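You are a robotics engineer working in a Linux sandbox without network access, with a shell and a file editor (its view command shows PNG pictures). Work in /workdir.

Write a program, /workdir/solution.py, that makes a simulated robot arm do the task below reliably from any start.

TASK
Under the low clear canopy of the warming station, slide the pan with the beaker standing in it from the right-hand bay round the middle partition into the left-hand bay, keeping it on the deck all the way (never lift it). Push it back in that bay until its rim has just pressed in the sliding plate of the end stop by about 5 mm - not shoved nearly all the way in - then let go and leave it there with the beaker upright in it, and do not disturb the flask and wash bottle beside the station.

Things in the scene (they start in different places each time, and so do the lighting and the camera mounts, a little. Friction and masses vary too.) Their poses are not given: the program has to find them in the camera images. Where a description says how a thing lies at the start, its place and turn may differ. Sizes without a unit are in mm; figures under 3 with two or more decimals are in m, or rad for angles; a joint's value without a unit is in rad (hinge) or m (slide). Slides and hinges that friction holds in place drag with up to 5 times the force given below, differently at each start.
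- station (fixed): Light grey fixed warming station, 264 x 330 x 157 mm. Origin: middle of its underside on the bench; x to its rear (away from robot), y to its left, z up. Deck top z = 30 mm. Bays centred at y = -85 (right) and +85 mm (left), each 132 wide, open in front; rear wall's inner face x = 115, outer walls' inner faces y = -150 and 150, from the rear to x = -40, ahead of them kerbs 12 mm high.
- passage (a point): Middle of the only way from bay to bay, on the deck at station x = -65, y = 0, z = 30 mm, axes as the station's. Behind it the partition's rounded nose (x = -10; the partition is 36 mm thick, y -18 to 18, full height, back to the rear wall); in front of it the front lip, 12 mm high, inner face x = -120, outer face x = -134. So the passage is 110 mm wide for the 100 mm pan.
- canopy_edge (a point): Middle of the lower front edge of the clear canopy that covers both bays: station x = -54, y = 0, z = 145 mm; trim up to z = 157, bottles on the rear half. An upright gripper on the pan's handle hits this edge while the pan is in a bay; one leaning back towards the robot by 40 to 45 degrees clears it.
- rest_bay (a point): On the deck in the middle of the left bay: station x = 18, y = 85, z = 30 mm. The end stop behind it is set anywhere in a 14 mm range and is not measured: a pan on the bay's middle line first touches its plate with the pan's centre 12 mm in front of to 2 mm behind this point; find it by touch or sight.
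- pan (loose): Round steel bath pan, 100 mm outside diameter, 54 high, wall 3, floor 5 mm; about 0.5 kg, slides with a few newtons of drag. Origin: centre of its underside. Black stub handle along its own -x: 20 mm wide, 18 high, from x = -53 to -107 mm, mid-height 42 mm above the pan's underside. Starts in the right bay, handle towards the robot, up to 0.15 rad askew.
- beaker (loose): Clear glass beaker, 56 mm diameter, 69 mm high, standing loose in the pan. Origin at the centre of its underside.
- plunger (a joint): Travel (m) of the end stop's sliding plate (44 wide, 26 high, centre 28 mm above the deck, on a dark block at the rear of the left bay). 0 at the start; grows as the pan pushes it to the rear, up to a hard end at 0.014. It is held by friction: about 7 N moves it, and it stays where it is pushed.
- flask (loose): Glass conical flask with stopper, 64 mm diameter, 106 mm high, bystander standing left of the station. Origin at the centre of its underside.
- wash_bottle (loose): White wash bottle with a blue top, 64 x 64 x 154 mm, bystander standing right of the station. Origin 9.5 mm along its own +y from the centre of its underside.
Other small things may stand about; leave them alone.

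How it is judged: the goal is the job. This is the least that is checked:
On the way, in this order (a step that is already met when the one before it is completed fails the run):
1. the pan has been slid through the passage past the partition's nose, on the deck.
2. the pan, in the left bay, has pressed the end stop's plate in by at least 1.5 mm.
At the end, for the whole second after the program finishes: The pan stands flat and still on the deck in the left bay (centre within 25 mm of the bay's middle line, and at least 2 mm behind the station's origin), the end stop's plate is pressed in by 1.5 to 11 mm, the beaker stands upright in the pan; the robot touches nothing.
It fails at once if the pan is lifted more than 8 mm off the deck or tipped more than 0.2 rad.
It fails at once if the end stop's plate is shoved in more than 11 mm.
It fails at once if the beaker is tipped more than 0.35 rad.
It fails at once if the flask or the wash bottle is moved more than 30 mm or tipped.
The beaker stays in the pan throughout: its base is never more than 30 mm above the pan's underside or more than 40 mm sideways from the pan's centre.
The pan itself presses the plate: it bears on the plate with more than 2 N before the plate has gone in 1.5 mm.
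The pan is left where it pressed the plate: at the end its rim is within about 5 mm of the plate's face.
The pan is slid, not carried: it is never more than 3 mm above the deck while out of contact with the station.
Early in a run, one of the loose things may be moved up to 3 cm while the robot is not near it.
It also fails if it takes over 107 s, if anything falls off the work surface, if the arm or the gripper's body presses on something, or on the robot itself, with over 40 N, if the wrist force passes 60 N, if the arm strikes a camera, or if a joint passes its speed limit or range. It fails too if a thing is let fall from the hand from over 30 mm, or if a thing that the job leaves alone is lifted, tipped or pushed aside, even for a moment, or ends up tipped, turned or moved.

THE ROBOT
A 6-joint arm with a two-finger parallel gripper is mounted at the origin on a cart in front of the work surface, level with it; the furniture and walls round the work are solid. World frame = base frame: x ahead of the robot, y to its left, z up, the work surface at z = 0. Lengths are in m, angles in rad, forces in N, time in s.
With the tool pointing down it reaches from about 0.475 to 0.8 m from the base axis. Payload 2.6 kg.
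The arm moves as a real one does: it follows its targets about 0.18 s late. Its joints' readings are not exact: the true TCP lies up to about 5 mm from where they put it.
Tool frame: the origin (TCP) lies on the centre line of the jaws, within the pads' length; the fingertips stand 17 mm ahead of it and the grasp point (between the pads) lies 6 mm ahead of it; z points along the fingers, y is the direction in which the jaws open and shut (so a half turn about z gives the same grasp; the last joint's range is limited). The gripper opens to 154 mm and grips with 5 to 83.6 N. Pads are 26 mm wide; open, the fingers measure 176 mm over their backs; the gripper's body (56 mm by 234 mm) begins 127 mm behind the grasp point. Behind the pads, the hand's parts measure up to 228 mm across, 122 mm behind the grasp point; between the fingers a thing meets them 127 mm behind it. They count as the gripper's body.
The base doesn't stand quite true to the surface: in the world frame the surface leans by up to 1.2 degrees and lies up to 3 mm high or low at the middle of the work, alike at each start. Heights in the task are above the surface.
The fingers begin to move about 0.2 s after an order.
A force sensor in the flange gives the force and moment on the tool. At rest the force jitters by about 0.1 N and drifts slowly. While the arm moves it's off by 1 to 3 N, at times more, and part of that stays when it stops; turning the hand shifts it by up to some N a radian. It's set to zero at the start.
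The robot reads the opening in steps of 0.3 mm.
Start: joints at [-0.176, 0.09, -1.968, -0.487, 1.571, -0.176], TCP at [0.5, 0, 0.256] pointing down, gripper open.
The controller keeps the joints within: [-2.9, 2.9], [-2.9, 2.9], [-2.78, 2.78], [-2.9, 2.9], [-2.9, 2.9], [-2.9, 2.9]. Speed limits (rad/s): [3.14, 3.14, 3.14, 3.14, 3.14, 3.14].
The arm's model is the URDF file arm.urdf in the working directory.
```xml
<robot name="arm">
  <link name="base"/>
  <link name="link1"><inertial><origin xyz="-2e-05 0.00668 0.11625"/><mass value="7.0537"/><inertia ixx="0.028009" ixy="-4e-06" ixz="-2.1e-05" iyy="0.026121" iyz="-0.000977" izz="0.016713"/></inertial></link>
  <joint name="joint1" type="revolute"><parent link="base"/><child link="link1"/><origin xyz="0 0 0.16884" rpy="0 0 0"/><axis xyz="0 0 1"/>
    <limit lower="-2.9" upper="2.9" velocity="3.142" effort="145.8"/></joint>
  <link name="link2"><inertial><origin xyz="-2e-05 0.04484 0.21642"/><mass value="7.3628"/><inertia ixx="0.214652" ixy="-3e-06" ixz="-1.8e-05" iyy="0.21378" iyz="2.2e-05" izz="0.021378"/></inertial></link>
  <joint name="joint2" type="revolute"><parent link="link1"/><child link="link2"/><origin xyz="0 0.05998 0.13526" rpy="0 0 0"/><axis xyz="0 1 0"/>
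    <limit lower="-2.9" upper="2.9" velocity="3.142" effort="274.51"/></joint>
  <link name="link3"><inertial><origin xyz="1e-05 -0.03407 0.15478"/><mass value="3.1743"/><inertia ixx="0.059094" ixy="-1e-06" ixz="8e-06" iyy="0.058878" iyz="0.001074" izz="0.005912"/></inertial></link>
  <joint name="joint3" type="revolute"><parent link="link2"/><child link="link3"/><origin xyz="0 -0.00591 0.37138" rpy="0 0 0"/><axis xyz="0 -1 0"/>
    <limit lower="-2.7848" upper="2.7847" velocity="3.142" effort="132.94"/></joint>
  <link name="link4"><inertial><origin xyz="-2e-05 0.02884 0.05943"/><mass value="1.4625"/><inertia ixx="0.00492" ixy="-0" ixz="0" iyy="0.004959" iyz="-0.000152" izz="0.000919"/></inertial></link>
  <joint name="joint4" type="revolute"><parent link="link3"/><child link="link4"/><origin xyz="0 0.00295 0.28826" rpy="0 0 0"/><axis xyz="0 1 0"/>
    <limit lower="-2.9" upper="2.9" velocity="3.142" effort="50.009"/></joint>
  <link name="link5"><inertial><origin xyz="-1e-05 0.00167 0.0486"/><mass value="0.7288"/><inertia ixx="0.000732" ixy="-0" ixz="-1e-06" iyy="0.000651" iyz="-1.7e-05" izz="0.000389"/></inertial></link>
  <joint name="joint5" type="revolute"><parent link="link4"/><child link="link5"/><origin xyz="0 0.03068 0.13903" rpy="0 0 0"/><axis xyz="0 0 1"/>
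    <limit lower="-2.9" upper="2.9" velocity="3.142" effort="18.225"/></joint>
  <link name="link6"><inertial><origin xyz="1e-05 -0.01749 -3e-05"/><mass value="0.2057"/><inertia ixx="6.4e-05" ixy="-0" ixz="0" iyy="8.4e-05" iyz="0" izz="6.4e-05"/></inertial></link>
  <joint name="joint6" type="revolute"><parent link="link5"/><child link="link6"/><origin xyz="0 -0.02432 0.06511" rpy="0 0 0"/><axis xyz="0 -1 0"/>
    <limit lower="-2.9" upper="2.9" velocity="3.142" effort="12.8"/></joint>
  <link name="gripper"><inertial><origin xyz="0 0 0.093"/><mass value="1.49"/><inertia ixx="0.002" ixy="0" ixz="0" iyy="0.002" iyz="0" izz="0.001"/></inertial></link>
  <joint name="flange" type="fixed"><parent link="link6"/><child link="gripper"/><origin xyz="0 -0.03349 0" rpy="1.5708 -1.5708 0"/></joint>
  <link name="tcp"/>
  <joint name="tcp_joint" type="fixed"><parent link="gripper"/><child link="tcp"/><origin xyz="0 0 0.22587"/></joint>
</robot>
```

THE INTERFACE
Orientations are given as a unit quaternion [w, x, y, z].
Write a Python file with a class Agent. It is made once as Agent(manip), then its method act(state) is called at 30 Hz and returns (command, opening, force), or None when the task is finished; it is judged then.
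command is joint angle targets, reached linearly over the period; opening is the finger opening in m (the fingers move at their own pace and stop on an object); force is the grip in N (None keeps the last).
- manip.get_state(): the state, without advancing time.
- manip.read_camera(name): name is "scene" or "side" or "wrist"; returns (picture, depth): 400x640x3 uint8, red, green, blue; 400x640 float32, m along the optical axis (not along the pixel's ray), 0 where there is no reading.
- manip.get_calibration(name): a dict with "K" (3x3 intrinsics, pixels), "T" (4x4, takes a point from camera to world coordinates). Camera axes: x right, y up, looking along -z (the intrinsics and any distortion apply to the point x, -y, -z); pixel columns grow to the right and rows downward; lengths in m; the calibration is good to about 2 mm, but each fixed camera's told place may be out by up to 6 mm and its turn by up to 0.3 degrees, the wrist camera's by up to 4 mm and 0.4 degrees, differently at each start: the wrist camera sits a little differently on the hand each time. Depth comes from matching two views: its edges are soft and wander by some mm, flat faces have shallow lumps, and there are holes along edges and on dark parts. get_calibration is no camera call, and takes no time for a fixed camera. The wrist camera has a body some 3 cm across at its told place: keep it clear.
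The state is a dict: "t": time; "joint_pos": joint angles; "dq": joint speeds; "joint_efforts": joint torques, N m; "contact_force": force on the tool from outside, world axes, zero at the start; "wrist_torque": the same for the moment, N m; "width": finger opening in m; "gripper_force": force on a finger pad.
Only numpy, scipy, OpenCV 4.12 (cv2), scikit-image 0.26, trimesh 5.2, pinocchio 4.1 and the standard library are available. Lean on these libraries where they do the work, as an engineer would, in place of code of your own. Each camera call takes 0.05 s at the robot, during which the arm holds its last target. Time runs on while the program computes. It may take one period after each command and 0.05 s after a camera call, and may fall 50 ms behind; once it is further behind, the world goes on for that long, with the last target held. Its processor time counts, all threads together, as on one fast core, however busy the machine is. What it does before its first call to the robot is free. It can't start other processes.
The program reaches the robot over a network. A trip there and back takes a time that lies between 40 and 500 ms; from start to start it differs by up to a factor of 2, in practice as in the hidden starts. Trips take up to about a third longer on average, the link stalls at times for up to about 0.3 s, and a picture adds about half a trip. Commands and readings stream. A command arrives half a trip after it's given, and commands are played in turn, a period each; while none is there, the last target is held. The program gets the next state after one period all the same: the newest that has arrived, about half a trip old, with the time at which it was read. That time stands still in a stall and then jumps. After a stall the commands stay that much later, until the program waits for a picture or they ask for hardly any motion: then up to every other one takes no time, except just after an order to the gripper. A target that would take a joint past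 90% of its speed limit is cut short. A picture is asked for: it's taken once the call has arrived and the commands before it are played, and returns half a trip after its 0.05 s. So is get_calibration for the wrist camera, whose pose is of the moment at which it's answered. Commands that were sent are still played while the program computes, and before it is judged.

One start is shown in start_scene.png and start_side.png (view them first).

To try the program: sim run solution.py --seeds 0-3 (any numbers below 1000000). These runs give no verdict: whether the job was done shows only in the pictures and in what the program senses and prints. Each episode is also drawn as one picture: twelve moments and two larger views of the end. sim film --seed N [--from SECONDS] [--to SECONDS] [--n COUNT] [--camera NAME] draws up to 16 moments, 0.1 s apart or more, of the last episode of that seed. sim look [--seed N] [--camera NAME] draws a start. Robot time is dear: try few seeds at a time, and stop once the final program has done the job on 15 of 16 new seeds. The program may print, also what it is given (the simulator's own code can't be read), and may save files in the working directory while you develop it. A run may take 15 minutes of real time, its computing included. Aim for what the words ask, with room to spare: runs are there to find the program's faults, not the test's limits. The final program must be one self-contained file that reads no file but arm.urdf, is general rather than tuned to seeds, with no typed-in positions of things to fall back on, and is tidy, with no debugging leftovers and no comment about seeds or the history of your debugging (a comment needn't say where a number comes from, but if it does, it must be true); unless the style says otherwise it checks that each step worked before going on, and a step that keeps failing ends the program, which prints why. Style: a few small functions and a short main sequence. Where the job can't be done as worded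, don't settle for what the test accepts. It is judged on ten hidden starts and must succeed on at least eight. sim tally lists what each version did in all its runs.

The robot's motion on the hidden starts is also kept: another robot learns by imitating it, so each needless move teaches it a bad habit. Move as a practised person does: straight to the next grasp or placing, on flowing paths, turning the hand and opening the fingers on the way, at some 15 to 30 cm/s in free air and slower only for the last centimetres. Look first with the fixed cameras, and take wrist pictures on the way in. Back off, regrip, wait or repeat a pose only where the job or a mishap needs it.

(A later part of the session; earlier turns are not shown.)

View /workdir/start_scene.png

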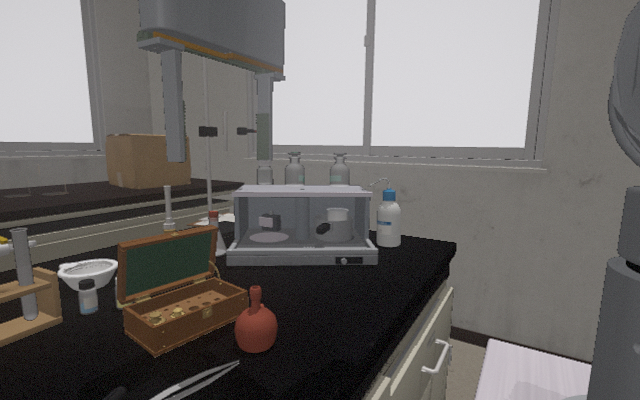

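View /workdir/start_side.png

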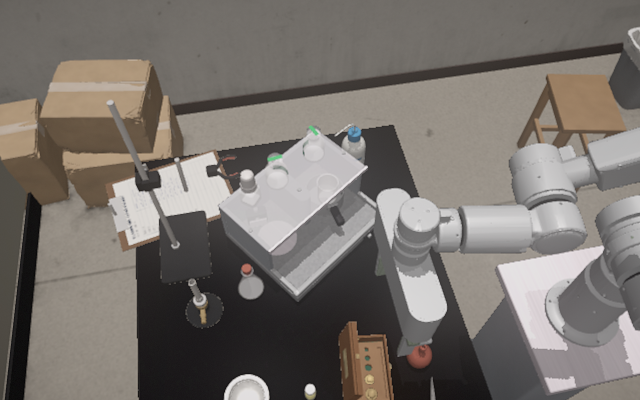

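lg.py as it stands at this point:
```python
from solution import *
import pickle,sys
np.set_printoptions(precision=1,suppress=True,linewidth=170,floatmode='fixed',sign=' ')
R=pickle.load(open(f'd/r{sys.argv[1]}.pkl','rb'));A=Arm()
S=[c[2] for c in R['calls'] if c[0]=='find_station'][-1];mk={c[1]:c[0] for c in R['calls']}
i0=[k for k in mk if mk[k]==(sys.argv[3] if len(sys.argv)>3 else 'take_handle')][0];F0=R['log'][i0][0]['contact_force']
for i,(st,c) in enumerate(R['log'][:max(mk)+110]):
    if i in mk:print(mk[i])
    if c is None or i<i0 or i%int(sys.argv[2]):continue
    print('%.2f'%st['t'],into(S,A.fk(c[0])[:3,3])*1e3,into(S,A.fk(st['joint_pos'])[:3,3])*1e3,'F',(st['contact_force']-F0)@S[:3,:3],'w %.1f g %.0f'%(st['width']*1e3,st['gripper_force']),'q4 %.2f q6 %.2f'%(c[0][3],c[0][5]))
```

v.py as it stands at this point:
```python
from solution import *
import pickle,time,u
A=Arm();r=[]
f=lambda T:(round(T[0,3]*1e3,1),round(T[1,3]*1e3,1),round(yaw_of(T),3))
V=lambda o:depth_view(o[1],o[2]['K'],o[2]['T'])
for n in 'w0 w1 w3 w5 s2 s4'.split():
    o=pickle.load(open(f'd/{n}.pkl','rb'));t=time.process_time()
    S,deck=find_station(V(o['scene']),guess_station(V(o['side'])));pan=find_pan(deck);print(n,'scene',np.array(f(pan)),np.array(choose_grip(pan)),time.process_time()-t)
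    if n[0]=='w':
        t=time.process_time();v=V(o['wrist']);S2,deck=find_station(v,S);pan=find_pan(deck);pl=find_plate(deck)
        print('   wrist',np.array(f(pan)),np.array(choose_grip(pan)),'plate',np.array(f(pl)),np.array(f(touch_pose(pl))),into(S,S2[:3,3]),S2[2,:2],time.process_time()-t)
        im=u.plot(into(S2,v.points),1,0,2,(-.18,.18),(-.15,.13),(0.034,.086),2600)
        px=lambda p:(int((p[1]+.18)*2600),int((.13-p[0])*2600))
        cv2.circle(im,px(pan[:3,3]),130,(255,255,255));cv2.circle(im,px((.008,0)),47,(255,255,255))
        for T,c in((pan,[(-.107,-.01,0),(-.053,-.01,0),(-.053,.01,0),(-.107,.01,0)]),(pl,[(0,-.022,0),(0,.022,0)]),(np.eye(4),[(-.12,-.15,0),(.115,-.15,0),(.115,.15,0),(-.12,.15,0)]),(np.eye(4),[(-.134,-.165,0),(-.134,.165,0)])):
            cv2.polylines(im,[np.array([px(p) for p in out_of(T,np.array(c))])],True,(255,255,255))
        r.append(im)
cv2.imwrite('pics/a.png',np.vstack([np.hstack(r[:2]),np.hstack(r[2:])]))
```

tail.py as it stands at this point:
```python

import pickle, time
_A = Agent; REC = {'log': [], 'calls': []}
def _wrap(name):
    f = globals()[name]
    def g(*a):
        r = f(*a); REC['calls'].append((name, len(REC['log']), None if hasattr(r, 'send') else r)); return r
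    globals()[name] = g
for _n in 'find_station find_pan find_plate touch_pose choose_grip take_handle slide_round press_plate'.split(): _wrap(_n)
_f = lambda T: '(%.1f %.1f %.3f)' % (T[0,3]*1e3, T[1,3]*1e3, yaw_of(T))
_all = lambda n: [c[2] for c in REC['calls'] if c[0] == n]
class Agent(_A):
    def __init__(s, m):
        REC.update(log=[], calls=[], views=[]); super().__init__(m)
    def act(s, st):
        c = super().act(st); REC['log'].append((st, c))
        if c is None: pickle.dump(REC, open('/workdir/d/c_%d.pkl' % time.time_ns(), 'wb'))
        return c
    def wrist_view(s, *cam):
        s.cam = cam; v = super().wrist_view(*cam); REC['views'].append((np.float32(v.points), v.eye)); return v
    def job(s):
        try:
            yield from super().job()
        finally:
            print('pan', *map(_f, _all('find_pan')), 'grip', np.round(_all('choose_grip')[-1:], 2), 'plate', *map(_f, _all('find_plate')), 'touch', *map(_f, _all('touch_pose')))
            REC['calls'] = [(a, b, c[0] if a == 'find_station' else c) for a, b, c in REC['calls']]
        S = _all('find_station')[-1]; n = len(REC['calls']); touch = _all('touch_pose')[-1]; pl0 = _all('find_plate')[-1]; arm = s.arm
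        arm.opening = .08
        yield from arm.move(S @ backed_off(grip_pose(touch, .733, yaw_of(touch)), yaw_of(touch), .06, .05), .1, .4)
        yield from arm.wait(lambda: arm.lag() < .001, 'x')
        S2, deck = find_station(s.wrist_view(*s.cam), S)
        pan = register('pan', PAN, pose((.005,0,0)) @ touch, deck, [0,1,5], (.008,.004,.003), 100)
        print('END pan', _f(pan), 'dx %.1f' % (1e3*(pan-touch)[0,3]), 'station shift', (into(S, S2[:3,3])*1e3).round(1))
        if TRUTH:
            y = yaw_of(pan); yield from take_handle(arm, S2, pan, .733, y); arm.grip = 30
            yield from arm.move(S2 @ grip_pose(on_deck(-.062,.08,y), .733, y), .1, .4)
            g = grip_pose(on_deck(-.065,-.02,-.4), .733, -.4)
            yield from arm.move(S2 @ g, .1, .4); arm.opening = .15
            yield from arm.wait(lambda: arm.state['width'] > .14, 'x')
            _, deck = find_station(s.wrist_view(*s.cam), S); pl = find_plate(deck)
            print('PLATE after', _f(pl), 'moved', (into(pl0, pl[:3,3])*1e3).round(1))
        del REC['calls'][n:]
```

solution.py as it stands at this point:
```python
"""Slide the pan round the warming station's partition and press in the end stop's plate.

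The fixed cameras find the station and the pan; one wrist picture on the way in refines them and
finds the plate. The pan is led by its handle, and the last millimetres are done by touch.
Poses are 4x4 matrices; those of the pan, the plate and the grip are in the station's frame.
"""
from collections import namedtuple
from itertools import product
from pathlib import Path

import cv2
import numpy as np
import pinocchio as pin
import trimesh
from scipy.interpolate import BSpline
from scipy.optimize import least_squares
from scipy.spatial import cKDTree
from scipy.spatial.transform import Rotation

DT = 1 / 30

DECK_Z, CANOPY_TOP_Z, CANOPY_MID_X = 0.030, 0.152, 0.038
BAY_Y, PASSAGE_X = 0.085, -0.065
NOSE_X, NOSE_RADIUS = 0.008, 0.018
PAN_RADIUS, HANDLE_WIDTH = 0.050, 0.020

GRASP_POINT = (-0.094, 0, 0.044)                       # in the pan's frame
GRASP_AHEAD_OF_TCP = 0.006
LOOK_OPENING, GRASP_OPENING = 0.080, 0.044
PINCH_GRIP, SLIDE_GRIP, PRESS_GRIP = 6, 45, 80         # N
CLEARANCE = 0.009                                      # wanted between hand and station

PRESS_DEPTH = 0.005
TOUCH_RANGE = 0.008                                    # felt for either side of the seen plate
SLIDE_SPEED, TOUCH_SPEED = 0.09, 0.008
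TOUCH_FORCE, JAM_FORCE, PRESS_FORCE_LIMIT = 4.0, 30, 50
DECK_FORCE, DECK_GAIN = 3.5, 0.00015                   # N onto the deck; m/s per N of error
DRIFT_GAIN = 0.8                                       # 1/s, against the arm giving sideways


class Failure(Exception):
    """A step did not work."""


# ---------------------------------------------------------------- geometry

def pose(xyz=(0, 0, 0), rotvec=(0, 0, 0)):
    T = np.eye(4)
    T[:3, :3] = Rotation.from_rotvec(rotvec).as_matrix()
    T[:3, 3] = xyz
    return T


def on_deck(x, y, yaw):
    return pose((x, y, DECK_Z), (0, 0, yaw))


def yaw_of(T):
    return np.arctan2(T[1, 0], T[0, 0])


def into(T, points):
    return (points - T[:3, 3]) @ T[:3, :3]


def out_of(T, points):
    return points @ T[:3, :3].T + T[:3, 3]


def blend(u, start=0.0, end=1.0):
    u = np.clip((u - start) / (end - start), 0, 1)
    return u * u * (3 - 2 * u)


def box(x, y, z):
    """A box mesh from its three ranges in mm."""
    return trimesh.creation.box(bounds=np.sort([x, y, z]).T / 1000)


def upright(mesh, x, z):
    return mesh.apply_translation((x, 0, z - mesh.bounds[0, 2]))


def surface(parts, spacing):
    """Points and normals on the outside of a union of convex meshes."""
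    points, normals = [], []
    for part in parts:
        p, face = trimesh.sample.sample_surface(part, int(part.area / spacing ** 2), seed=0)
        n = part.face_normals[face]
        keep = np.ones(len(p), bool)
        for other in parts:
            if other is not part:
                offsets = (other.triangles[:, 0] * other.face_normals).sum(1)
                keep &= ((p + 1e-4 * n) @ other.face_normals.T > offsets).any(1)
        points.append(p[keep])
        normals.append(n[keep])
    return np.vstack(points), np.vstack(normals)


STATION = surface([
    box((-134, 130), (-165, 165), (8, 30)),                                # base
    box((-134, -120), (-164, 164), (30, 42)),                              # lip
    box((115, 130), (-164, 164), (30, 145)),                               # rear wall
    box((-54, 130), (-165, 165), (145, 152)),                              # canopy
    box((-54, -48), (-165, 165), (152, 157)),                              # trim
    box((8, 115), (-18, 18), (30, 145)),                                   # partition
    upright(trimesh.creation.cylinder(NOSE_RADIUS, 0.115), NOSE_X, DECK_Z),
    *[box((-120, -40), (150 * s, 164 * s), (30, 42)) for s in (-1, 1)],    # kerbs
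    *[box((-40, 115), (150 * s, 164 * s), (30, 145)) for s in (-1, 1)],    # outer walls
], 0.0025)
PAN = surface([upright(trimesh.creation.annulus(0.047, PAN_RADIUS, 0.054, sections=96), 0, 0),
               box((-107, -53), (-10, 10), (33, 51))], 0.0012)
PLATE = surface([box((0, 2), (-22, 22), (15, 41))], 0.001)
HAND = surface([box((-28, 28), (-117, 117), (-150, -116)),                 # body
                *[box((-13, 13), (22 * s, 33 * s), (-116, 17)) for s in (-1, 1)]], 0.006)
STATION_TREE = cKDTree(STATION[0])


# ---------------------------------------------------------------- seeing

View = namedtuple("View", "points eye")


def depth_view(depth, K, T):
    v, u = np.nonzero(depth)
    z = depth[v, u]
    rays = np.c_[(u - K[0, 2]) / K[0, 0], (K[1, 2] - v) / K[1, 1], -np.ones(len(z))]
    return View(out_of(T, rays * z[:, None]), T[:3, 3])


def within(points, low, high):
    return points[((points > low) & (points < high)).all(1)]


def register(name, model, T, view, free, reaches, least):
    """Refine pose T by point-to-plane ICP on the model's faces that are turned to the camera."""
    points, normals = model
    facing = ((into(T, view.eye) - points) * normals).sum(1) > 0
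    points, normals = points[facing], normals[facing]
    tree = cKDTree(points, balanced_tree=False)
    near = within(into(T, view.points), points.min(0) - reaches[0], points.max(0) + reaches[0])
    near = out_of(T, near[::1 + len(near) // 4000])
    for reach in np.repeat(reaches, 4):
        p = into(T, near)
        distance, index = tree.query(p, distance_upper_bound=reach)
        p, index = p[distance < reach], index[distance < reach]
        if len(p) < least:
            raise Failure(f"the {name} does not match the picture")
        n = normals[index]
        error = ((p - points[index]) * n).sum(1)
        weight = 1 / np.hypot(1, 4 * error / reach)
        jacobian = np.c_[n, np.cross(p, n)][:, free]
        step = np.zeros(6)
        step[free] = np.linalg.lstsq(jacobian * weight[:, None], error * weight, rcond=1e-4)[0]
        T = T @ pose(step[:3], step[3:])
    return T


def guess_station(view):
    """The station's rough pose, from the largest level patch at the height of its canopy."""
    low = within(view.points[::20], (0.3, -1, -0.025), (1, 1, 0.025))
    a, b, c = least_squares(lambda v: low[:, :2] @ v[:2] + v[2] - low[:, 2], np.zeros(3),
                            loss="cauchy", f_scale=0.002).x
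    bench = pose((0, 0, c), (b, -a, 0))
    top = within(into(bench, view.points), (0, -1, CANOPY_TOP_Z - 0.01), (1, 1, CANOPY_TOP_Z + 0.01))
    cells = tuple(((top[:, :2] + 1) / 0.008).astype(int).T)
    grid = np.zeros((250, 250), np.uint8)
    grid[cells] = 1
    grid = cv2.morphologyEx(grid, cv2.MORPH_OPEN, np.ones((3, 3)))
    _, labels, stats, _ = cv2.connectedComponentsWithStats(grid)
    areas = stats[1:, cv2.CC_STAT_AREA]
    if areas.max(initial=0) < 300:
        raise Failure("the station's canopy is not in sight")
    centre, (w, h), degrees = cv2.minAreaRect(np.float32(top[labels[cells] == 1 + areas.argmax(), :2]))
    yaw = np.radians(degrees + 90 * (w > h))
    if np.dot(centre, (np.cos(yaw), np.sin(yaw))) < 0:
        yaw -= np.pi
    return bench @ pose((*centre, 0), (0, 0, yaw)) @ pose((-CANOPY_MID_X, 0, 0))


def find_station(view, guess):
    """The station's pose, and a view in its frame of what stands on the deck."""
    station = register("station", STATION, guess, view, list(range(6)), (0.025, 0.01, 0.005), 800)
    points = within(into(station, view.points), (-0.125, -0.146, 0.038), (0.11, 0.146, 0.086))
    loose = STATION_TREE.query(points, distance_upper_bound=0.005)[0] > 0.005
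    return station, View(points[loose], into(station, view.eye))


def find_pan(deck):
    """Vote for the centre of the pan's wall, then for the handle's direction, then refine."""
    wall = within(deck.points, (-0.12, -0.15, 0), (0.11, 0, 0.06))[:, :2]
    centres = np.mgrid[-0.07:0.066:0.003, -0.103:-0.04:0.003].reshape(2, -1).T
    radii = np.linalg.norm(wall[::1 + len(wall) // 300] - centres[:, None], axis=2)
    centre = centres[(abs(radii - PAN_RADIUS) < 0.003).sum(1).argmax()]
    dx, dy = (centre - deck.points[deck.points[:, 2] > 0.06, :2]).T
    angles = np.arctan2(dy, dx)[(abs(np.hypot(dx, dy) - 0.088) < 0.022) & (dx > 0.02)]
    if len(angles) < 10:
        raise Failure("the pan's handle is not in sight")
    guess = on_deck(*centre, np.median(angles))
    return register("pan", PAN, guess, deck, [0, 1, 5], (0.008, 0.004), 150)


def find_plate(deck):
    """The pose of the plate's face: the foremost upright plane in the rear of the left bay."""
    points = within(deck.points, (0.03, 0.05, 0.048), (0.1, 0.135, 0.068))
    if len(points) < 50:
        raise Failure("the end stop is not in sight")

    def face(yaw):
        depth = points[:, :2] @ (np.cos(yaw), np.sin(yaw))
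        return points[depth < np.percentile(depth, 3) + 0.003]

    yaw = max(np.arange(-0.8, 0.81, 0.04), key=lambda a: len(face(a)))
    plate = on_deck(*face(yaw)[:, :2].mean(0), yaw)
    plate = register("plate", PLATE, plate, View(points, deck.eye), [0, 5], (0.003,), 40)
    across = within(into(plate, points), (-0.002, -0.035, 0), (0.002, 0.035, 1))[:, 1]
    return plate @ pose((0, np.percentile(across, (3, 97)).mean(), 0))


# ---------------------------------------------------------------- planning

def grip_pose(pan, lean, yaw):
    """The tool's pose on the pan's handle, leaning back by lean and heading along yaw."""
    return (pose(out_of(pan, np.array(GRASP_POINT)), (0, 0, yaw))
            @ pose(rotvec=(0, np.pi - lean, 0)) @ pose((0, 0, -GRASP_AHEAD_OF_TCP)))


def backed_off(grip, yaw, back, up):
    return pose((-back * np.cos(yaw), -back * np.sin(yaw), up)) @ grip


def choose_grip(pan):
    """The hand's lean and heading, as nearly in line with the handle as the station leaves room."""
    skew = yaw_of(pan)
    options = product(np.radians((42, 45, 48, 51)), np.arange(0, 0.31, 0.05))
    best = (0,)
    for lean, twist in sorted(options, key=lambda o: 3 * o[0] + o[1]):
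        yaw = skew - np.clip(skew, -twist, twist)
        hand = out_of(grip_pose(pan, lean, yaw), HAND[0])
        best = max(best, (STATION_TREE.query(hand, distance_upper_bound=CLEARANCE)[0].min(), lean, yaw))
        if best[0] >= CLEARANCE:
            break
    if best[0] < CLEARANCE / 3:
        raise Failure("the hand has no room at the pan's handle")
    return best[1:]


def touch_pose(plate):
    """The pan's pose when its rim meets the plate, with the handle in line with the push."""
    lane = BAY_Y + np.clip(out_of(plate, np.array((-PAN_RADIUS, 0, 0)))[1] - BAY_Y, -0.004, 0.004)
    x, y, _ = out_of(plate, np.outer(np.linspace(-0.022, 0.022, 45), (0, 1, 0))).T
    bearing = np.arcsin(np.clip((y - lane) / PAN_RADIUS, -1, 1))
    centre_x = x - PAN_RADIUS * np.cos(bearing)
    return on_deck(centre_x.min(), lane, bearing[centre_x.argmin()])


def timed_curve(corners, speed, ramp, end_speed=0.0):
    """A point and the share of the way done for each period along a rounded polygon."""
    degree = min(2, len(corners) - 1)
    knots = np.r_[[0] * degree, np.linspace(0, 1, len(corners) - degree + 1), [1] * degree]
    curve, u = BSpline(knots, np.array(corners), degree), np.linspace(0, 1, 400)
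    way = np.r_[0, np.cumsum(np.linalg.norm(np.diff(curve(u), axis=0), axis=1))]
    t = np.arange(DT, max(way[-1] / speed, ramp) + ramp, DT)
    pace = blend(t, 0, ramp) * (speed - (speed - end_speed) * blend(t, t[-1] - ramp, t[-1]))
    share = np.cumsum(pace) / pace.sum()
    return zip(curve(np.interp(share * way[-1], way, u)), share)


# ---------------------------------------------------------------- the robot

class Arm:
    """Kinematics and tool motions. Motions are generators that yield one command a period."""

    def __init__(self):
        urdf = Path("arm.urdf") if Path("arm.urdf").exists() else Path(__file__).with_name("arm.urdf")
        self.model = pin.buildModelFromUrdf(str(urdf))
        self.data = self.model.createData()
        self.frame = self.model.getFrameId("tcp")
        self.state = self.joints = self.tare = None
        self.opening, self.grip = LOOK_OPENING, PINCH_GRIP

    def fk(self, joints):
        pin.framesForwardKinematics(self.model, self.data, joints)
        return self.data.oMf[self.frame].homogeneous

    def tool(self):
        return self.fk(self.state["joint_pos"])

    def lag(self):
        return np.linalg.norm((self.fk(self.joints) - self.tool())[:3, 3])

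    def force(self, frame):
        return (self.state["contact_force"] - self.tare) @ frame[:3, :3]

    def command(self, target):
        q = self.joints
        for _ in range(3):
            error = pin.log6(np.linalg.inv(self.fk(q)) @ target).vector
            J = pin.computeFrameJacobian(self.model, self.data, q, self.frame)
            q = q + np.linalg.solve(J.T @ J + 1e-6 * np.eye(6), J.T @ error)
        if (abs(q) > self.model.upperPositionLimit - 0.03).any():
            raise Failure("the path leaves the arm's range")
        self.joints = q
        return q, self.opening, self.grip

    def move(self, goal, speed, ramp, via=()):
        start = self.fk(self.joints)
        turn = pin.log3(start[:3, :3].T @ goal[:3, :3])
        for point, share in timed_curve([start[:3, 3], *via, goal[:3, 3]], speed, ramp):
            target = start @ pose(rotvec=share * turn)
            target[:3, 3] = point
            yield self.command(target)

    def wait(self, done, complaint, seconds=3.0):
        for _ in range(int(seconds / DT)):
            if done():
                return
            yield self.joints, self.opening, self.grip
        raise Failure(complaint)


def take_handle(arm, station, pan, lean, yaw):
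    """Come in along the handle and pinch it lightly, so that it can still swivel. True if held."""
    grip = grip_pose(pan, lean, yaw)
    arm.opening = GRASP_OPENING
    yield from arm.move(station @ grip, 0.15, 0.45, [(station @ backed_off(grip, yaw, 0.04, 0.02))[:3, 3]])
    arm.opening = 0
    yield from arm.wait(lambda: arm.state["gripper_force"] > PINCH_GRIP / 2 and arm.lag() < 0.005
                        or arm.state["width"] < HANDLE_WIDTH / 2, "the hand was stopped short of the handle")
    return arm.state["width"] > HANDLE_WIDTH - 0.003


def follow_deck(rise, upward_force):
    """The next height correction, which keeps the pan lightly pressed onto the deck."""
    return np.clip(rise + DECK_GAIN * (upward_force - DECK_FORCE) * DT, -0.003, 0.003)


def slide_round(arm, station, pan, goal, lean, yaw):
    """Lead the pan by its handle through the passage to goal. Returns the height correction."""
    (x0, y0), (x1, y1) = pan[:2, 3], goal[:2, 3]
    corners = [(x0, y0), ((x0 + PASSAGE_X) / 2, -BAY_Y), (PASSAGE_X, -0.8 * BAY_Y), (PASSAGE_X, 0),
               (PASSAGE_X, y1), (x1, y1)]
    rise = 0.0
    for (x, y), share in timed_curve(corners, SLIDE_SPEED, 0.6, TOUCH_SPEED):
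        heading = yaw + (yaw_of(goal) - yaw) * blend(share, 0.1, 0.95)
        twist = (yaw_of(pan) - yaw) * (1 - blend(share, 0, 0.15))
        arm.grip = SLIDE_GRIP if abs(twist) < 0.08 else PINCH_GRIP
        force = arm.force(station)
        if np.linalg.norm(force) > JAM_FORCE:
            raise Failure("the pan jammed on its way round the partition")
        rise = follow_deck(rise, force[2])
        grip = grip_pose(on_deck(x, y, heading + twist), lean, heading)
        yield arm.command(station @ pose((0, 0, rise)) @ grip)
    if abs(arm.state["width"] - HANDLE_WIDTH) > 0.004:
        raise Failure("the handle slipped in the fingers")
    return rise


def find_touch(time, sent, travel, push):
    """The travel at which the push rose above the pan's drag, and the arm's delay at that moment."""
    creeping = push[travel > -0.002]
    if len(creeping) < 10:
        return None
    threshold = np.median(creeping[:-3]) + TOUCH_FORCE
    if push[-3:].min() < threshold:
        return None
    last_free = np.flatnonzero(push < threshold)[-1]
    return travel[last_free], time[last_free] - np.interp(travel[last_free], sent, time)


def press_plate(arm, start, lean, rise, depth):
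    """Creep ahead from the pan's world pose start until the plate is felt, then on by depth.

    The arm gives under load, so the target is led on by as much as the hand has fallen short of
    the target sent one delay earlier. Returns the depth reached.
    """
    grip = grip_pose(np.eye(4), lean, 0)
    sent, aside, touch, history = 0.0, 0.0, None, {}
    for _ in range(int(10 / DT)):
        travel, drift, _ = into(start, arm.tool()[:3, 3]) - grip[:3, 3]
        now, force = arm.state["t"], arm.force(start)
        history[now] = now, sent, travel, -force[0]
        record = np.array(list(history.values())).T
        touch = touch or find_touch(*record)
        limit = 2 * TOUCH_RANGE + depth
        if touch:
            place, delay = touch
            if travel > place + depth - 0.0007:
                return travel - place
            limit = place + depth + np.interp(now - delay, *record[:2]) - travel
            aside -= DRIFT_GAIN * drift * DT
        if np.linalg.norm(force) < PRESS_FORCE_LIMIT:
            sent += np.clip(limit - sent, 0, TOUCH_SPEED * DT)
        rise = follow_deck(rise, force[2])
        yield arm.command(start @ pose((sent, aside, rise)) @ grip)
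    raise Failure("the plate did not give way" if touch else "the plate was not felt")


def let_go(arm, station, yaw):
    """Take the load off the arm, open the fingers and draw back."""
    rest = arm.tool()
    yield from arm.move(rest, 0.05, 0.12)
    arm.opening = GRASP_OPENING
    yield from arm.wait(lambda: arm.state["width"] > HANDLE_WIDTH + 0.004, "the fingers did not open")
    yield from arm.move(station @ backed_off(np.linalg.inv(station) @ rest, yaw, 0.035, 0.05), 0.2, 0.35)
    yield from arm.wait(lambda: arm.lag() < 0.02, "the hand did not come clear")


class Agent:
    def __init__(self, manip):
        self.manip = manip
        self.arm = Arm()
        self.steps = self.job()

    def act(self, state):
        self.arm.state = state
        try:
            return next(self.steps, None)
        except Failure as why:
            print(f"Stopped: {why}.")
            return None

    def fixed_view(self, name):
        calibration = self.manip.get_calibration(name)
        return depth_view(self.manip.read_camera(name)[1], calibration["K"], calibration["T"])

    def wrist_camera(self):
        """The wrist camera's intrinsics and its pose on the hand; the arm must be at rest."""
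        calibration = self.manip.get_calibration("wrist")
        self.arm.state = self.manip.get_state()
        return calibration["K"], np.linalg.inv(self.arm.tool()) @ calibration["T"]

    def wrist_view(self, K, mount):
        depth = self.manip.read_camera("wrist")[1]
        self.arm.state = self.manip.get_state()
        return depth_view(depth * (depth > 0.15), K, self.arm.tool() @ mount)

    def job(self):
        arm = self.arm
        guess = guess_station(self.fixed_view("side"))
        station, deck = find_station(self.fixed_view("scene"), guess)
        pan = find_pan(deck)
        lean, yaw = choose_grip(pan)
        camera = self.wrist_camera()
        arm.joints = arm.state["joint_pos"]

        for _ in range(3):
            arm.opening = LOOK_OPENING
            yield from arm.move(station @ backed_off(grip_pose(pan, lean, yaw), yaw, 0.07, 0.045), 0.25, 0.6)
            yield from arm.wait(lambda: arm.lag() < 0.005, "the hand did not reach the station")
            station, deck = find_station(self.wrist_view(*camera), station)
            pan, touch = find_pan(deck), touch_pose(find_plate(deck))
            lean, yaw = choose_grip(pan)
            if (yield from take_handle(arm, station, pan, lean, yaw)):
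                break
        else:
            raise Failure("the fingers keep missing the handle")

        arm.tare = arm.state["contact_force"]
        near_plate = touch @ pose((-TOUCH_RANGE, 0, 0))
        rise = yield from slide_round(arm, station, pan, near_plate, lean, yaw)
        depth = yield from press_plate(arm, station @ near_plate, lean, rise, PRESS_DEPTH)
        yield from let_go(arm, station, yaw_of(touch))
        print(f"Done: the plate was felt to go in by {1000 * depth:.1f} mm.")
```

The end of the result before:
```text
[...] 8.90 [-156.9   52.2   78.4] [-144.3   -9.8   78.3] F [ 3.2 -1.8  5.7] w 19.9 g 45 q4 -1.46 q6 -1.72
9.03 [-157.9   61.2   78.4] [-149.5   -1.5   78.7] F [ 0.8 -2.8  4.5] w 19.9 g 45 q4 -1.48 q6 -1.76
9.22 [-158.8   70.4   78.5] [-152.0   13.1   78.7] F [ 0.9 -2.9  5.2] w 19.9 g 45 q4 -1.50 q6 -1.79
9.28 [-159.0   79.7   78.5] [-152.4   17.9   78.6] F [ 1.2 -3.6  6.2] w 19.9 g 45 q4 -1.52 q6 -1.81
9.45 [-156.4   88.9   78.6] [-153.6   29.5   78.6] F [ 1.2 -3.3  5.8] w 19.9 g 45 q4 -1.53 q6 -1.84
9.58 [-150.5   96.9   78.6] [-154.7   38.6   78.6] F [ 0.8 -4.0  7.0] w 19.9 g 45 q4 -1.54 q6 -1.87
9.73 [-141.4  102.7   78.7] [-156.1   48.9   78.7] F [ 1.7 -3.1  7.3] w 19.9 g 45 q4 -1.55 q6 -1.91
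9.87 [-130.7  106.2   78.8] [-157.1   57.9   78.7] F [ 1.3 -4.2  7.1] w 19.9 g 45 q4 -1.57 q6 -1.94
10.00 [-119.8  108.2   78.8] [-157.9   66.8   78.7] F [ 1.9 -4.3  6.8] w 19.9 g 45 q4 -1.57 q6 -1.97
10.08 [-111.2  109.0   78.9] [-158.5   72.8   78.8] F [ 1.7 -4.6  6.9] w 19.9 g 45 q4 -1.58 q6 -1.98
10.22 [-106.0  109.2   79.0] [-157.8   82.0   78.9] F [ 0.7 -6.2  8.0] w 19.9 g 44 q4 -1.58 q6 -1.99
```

```bash
cd /workdir; python3 lg.py 5 1 slide_round | tail -5; sim film --seed 5 --from 9.4 --to 10.9 --n 6 --camera scene;  sim film --seed 5 --from 9.8 --to 10.7 --n 4 --camera side; ls -t pics | head -3
```

View /workdir/pics/film_14_5.png

```text
10.15 [-108.1  109.1   78.9] [-158.4   77.5   78.8] F [ 1.4 -4.1  7.0] w 19.9 g 45 q4 -1.58 q6 -1.99
10.18 [-107.0  109.2   79.0] [-158.2   79.8   78.8] F [ 0.6 -4.0  7.9] w 19.9 g 45 q4 -1.58 q6 -1.99
10.22 [-106.0  109.2   79.0] [-157.8   82.0   78.9] F [ 0.7 -6.2  8.0] w 19.9 g 44 q4 -1.58 q6 -1.99
10.25 [-105.2  109.2   79.0] [-157.1   83.7   78.9] F [ -0.5 -11.5   8.9] w 19.9 g 44 q4 -1.58 q6 -1.99
10.28 [-104.6  109.2   79.0] [-156.0   85.3   78.8] F [  0.2 -13.3   9.4] w 19.9 g 44 q4 -1.58 q6 -2.00
picture: /workdir/pics/part_0_5.png
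picture: /workdir/pics/part_1_5.png
part_1_5.png
part_0_5.png
film_14_5.png
```

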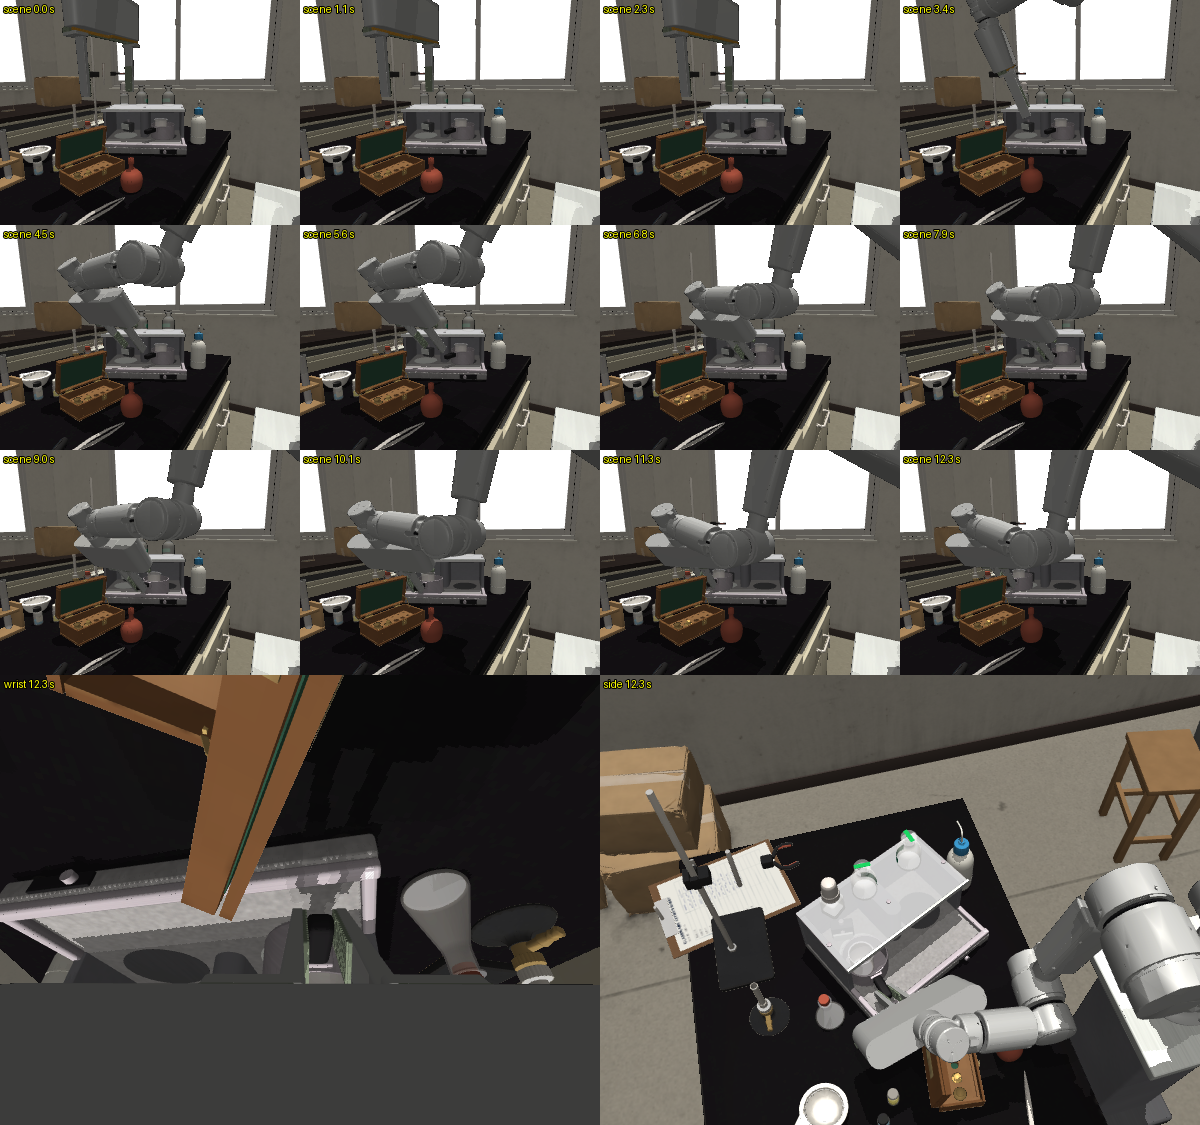

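```bash
cd /workdir; python3 - <<'E'
s=open('solution.py').read()
def rep(a,b,new):
    global s
    i=s.index(a);j=s.index(b,i);s=s[:i]+new+s[j:]
rep('HAND = surface','STATION_TREE =','OPEN_HAND, SHUT_HAND = hand_outline(GRASP_OPENING), hand_outline(HANDLE_WIDTH)\n')
rep('STATION = surface','STATION = surface','''def hand_outline(opening):
    """Points along the edges of the fingers, the gripper's body and the camera, in the tool's frame."""
    half = 500 * opening
    parts = [box((-13, 13), (half * s, (half + 11) * s), (-116, 17)) for s in (-1, 1)]
    parts += [box((-28, 28), (-117, 117), (-135, -116)), box((53, 83), (-27, 3), (-221, -191))]
    return np.vstack([np.linspace(a, b, 2 + int(np.linalg.norm(b - a) / 0.008)) for part in parts
                      for a, b in part.vertices[part.face_adjacency_edges[part.face_adjacency_angles > 1]]])


''')
rep('def find_pan','def find_pan','''def find_clutter(points):
    """Thin a cloud in the station's frame to the solid things that stand round its front."""
    points = within(points, (-0.45, -0.4, 0.045), (0.05, 0.4, 0.22))
    points = points[(points[:, 0] < -0.145) | (abs(points[:, 1]) > 0.178)]
    _, first, count = np.unique(np.floor(points / 0.006) @ (1e6, 1e3, 1), return_index=True, return_counts=True)
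    return points[first[count >= 3]]


''')
rep('def choose_grip','def touch_pose','')
rep('# ---------------------------------------------------------------- the robot','# ---------------------------------------------------------------- the robot','''def slide_path(pan, goal):
    """Rows of x, y and share of the way done: the pan's centre from its bay round to goal."""
    (x0, y0), (x1, y1) = pan[:2, 3], goal[:2, 3]
    corners = [(x0, y0), ((x0 + PASSAGE_X) / 2, -BAY_Y), (PASSAGE_X, -0.8 * BAY_Y), (PASSAGE_X, 0),
               (PASSAGE_X, 0.8 * BAY_Y), ((x1 + PASSAGE_X) / 2, y1), (x1, y1)]
    return np.array([(*xy, share) for xy, share in timed_curve(corners, SLIDE_SPEED, 0.6, TOUCH_SPEED)])


Plan = namedtuple("Plan", "lean twist swing start_yaw end_yaw")


def slide_grip(plan, x, y, share):
    """The tool's pose at a point of the path, and how far the handle is then out of line with it."""
    heading = plan.start_yaw - plan.twist
    heading += (plan.end_yaw - heading) * blend(share, 0.1, 0.95) + plan.swing * np.sin(np.pi * share) ** 2
    twist = plan.twist * (1 - blend(share, 0, 0.15))
    return grip_pose(on_deck(x, y, heading + twist), plan.lean, heading), twist


def plan_slide(path, pan, touch, clutter):
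    """The plainest way of holding the pan that keeps the hand clear of the station and the clutter.

    The hand may lean more or less, take the handle out of line by a twist that the first
    centimetres take out, and swing the handle aside on the way.
    """
    obstacles = (STATION_TREE, STATION_CLEARANCE), (cKDTree(clutter), CLUTTER_CLEARANCE)

    def room(hand, grips):
        points = np.vstack([out_of(grip, hand) for grip in grips])
        return min(1, *(tree.query(points, distance_upper_bound=gap)[0].min() / gap for tree, gap in obstacles))

    pressed = touch @ pose((2 * PRESS_DEPTH, 0, 0))
    options = product(LEAN + np.radians(np.arange(-20, 9, 4)), (0, 0.1, 0.2, 0.3), (0, 0.25, -0.25))
    best, most_room = None, 0.4
    for lean, twist, swing in sorted(options, key=lambda o: 1.5 * abs(o[0] - LEAN) + o[1] + abs(o[2])):
        plan = Plan(lean, np.clip(yaw_of(pan), -twist, twist), swing, yaw_of(pan), yaw_of(touch))
        free = room(OPEN_HAND, [slide_grip(plan, *path[0])[0], grip_pose(pressed, lean, plan.end_yaw)])
        if free > most_room:
            free = min(free, room(SHUT_HAND, [slide_grip(plan, *row)[0] for row in path[12:-8:4]]))
        if free > most_room:
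            best, most_room = plan, free
        if most_room == 1:
            break
    if best is None:
        raise Failure("the hand has no room to lead the pan")
    return best


''')
rep('def take_handle','    arm.opening = 0','''def take_handle(arm, station, grip):
    """Come in along the handle and pinch it lightly, so that it can still swivel. True if held."""
    arm.opening = GRASP_OPENING
    yield from arm.move(station @ grip, 0.15, 0.45, [(station @ backed_off(grip, 0.04, 0.02))[:3, 3]])
''')
rep('def backed_off','def touch_pose','''def backed_off(grip, back, up):
    ahead = grip[:2, 2] / np.linalg.norm(grip[:2, 2])
    return pose((*-back * ahead, up)) @ grip


''')
rep('def slide_round','        arm.grip = SLIDE','''def slide_round(arm, station, path, plan):
    """Lead the pan by its handle along the path. Returns the height correction."""
    rise = 0.0
    for row in path:
        grip, twist = slide_grip(plan, *row)
''')
s=s.replace('        grip = grip_pose(on_deck(x, y, heading + twist), lean, heading)\n','')
s=s.replace('let_go(arm, station, yaw):','let_go(arm):').replace('station @ backed_off(np.linalg.inv(station) @ rest, yaw, 0.035, 0.05)','backed_off(rest, 0.035, 0.05)')
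rep('CLEARANCE = 0.009','\n','LEAN = np.radians(40)                                  # of the hand, back from upright\nSTATION_CLEARANCE, CLUTTER_CLEARANCE = 0.009, 0.016    # wanted round the hand')
s=s[:s.index('        guess = guess_station(self')]+'''        side, scene = self.fixed_view("side"), self.fixed_view("scene")
        guess = guess_station(side)
        station, deck = find_station(scene, guess)
        clutter = np.vstack([find_clutter(into(guess, side.points)), find_clutter(into(station, scene.points))])
        pan = find_pan(deck)
        camera = self.wrist_camera()
        arm.joints = arm.state["joint_pos"]

        for _ in range(3):
            arm.opening = LOOK_OPENING
            lookout = backed_off(grip_pose(pan, LEAN, yaw_of(pan)), 0.07, 0.04)
            yield from arm.move(station @ lookout, 0.25, 0.6)
            yield from arm.wait(lambda: arm.lag() < 0.005, "the hand did not reach the station")
            station, deck = find_station(self.wrist_view(*camera), station)
            pan, touch = find_pan(deck), touch_pose(find_plate(deck))
            near_plate = touch @ pose((-TOUCH_RANGE, 0, 0))
            path = slide_path(pan, near_plate)
            plan = plan_slide(path, pan, touch, clutter)
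            if (yield from take_handle(arm, station, slide_grip(plan, *path[0])[0])):
                break
        else:
            raise Failure("the fingers keep missing the handle")

        arm.tare = arm.state["contact_force"]
        rise = yield from slide_round(arm, station, path, plan)
        depth = yield from press_plate(arm, station @ near_plate, plan.lean, rise, PRESS_DEPTH)
        yield from let_go(arm)
        print(f"Done: the plate was felt to go in by {1000 * depth:.1f} mm.")
'''
open('solution.py','w').write(s)
t=open('tail.py').read()
t=t.replace('choose_grip','plan_slide').replace('yaw_of(touch)), yaw_of(touch), .06','yaw_of(touch)), .06').replace('take_handle(arm, S2, pan, .733, y)','take_handle(arm, S2, grip_pose(pan, .5, y))').replace(',y), .733, y)',',y), .5, y)').replace('.733, -.4','.5, -.4')
open('tail.py','w').write(t)
E
cat > v.py <<'E'
from solution import *
import pickle,time
np.set_printoptions(precision=2,suppress=True,linewidth=170)
V=lambda o:depth_view(o[1],o[2]['K'],o[2]['T'])
o=pickle.load(open('d/w5.pkl','rb'));side,scene=V(o['side']),V(o['scene']);g=guess_station(side);S,deck=find_station(scene,g)
C=np.vstack([find_clutter(into(g, side.points)), find_clutter(into(S, scene.points))]);print(len(C))
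W=out_of(S,C[C[:,0]<-.145]);rng=np.random.default_rng(0);A=Arm()
def ev(S,C,pan,touch):
    path=slide_path(pan,touch@pose((-.008,0,0)));t=time.time()
    try:p=plan_slide(path,pan,touch,C)
    except Failure: print('FAIL',S[:2,3],yaw_of(S),pan[:2,3],yaw_of(pan));return
    t=time.time()-t;G=[slide_grip(p,*r)[0] for r in path];P=np.vstack([out_of(x,SHUT_HAND) for x in G]+[out_of(G[0],OPEN_HAND)])
    A.joints=o['st0']['joint_pos']
    try:Q=np.array([c[0] for c in A.move(S@backed_off(grip_pose(pan,LEAN,yaw_of(pan)),.07,.04),.25,.6)]+[c[0] for c in A.move(S@G[0],.15,.45)]+[A.command(S@x)[0] for x in G])
    except Failure: print('RANGE',p);return
    print(S[:2,3],'%.0f pan %.0f %.2f'%(np.degrees(yaw_of(S)),pan[0,3]*1e3,yaw_of(pan)),'lean %.0f'%np.degrees(p.lean),np.array(p[1:3]),'clut %.0f st %.0f t %.2f'%(cKDTree(C).query(P,distance_upper_bound=.05)[0].min()*1e3,STATION_TREE.query(P,distance_upper_bound=.03)[0].min()*1e3,t),Q.min(0)[2:],'q6max %.2f v %.2f'%(Q[:,5].max(),abs(np.diff(Q,axis=0)).max()*30))
pan=find_pan(deck);touch=on_deck(.001,.089,-.2);ev(S,C,pan,touch)
p=Plan(.733,0,0,-.61,-.2);print('old',cKDTree(C).query(np.vstack([out_of(slide_grip(p,*r)[0],SHUT_HAND) for r in slide_path(pan,touch)]))[0].min())
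for i in range(36):
    S=pose((rng.uniform(.52,.6),rng.uniform(-.31,-.275) if i<26 else rng.uniform(-.37,-.31),-.004),(0,0,np.radians(rng.uniform(-70,-51))))
    ev(S,into(S,W),on_deck(rng.uniform(.005,.028),rng.uniform(-.095,-.075),rng.uniform(-.72,-.38)),on_deck(rng.uniform(0,.013),.089,-.2))
E
python3 v.py
```

```text
1438
[ 0.58 -0.28] -65 pan 7 -0.61 lean 20 [-0.1  0. ] clut 18 st 9 t 0.45 [-2.24 -1.37  0.88 -2.06] q6max -0.18 v 1.63
old 0.0021380567662773182
[ 0.57 -0.3 ] -69 pan 5 -0.41 lean 32 [0. 0.] clut 20 st 16 t 0.07 [-2.29 -1.61  0.88 -1.97] q6max -0.18 v 1.85
[ 0.58 -0.29] -52 pan 24 -0.43 lean 24 [0. 0.] clut 17 st 10 t 0.22 [-2.44 -2.11  0.97 -2.36] q6max -0.18 v 2.87
[ 0.58 -0.3 ] -54 pan 17 -0.58 lean 32 [0. 0.] clut 19 st 13 t 0.06 [-2.36 -1.87  0.9  -2.28] q6max -0.18 v 2.16
[ 0.53 -0.29] -58 pan 19 -0.38 lean 36 [0. 0.] clut 16 st 15 t 0.03 [-2.59 -2.37  0.94 -2.27] q6max -0.18 v 3.14
[ 0.57 -0.29] -57 pan 14 -0.47 lean 20 [-0.2  0. ] clut 16 st 17 t 0.55 [-2.47 -1.87  0.91 -2.42] q6max -0.18 v 2.44
[ 0.54 -0.29] -53 pan 26 -0.53 lean 36 [0. 0.] clut 16 st 13 t 0.04 [-2.51 -2.21  0.92 -2.29] q6max -0.18 v 2.59
[ 0.57 -0.3 ] -63 pan 25 -0.51 lean 28 [-0.1  0. ] clut 17 st 10 t 0.21 [-2.39 -1.79  0.88 -2.13] q6max -0.18 v 1.94
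[ 0.59 -0.28] -65 pan 25 -0.61 lean 28 [-0.3  0. ] clut 11 st 10 t 0.46 [-2.36 -1.77  0.87 -2.14] q6max -0.18 v 1.53
[ 0.56 -0.28] -66 pan 6 -0.65 lean 20 [-0.2  -0.25] clut 17 st 11 t 0.53 [-2.3  -1.48  0.88 -2.05] q6max -0.18 v 1.50
[ 0.57 -0.3 ] -57 pan 10 -0.60 lean 28 [0. 0.] clut 18 st 14 t 0.08 [-2.34 -1.68  0.88 -2.22] q6max -0.18 v 1.89
[ 0.57 -0.28] -62 pan 27 -0.58 lean 24 [-0.3  -0.25] clut 6 st 6 t 0.39 [-2.39 -1.8   0.87 -2.27] q6max -0.18 v 1.75
[ 0.6  -0.28] -61 pan 22 -0.54 lean 20 [-0.3  0. ] clut 15 st 9 t 0.46 [-2.37 -1.71  0.88 -2.31] q6max -0.18 v 1.81
[ 0.55 -0.28] -56 pan 26 -0.47 lean 32 [-0.1   0.25] clut 16 st 16 t 0.30 [-2.63 -2.57  0.92 -2.49] q6max -0.18 v 2.58
[ 0.6  -0.31] -54 pan 28 -0.67 lean 36 [-0.3  0. ] clut 17 st 10 t 0.05 [-2.39 -2.21  0.88 -2.34] q6max -0.18 v 1.73
[ 0.59 -0.28] -61 pan 10 -0.41 lean 20 [0. 0.] clut 16 st 17 t 0.28 [-2.31 -1.65  0.9  -2.13] q6max -0.18 v 2.30
[ 0.56 -0.29] -52 pan 6 -0.51 lean 36 [0. 0.] clut 17 st 15 t 0.03 [-2.46 -2.14  0.92 -2.3 ] q6max -0.18 v 2.66
[ 0.58 -0.31] -56 pan 17 -0.70 lean 36 [-0.2  0. ] clut 17 st 15 t 0.04 [-2.38 -2.    0.88 -2.26] q6max -0.18 v 1.64
[ 0.53 -0.3 ] -62 pan 27 -0.63 lean 36 [-0.2  0. ] clut 17 st 10 t 0.05 [-2.53 -2.12  0.87 -2.11] q6max -0.18 v 1.69
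[ 0.59 -0.3 ] -68 pan 12 -0.53 lean 36 [0. 0.] clut 17 st 15 t 0.03 [-2.14 -1.41  0.87 -1.99] q6max -0.18 v 1.59
[ 0.56 -0.3 ] -62 pan 24 -0.39 lean 28 [0. 0.] clut 18 st 16 t 0.08 [-2.41 -1.84  0.91 -2.16] q6max -0.18 v 2.40
[ 0.56 -0.29] -54 pan 8 -0.41 lean 28 [0. 0.] clut 16 st 16 t 0.12 [-2.5  -2.13  0.95 -2.31] q6max -0.18 v 3.06
[ 0.59 -0.3 ] -54 pan 5 -0.69 lean 24 [-0.1  0. ] clut 18 st 9 t 0.26 [-2.3  -1.61  0.88 -2.28] q6max -0.18 v 1.75
[ 0.54 -0.29] -52 pan 8 -0.70 lean 32 [-0.1  0. ] clut 22 st 14 t 0.08 [-2.49 -2.    0.88 -2.3 ] q6max -0.18 v 1.95
[ 0.55 -0.29] -51 pan 23 -0.63 lean 36 [-0.1  0. ] clut 17 st 12 t 0.02 [-2.49 -2.21  0.9  -2.33] q6max -0.18 v 2.25
[ 0.59 -0.29] -63 pan 28 -0.66 lean 32 [-0.3  0. ] clut 13 st 8 t 0.29 [-2.34 -1.81  0.87 -2.12] q6max -0.18 v 1.45
[ 0.58 -0.29] -52 pan 26 -0.43 lean 20 [-0.2  0. ] clut 17 st 9 t 0.50 [-2.49 -2.02  0.96 -2.57] q6max -0.18 v 2.77
[ 0.53 -0.33] -56 pan 9 -0.41 lean 36 [0. 0.] clut 21 st 15 t 0.03 [-2.54 -2.39  0.97 -2.34] q6max -0.18 v 3.07
[ 0.57 -0.36] -60 pan 17 -0.39 lean 40 [0. 0.] clut 28 st 15 t 0.01 [-2.38 -2.24  0.96 -2.33] q6max -0.18 v 2.50
[ 0.52 -0.32] -51 pan 19 -0.66 lean 36 [-0.1  0. ] clut 18 st 13 t 0.03 [-2.56 -2.38  0.91 -2.41] q6max -0.18 v 2.34
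[ 0.54 -0.34] -59 pan 27 -0.55 lean 40 [0. 0.] clut 16 st 11 t 0.01 [-2.43 -2.11  0.91 -2.27] q6max -0.18 v 2.17
[ 0.53 -0.35] -69 pan 22 -0.59 lean 40 [0. 0.] clut 27 st 10 t 0.01 [-2.26 -1.66  0.87 -2.07] q6max -0.18 v 1.49
[ 0.56 -0.32] -55 pan 26 -0.69 lean 36 [-0.3  0. ] clut 19 st 9 t 0.06 [-2.49 -2.32  0.88 -2.33] q6max -0.18 v 1.70
[ 0.59 -0.33] -61 pan 9 -0.61 lean 40 [0. 0.] clut 24 st 15 t 0.01 [-2.18 -1.73  0.88 -2.19] q6max -0.18 v 1.63
[ 0.56 -0.34] -55 pan 7 -0.65 lean 40 [0. 0.] clut 19 st 11 t 0.01 [-2.33 -2.06  0.89 -2.35] q6max -0.18 v 1.91
[ 0.56 -0.31] -67 pan 27 -0.56 lean 36 [0. 0.] clut 19 st 10 t 0.02 [-2.26 -1.54  0.87 -2.04] q6max -0.18 v 1.57
[ 0.57 -0.33] -53 pan 7 -0.59 lean 36 [0. 0.] clut 22 st 15 t 0.02 [-2.37 -2.04  0.91 -2.36] q6max -0.18 v 2.21
```

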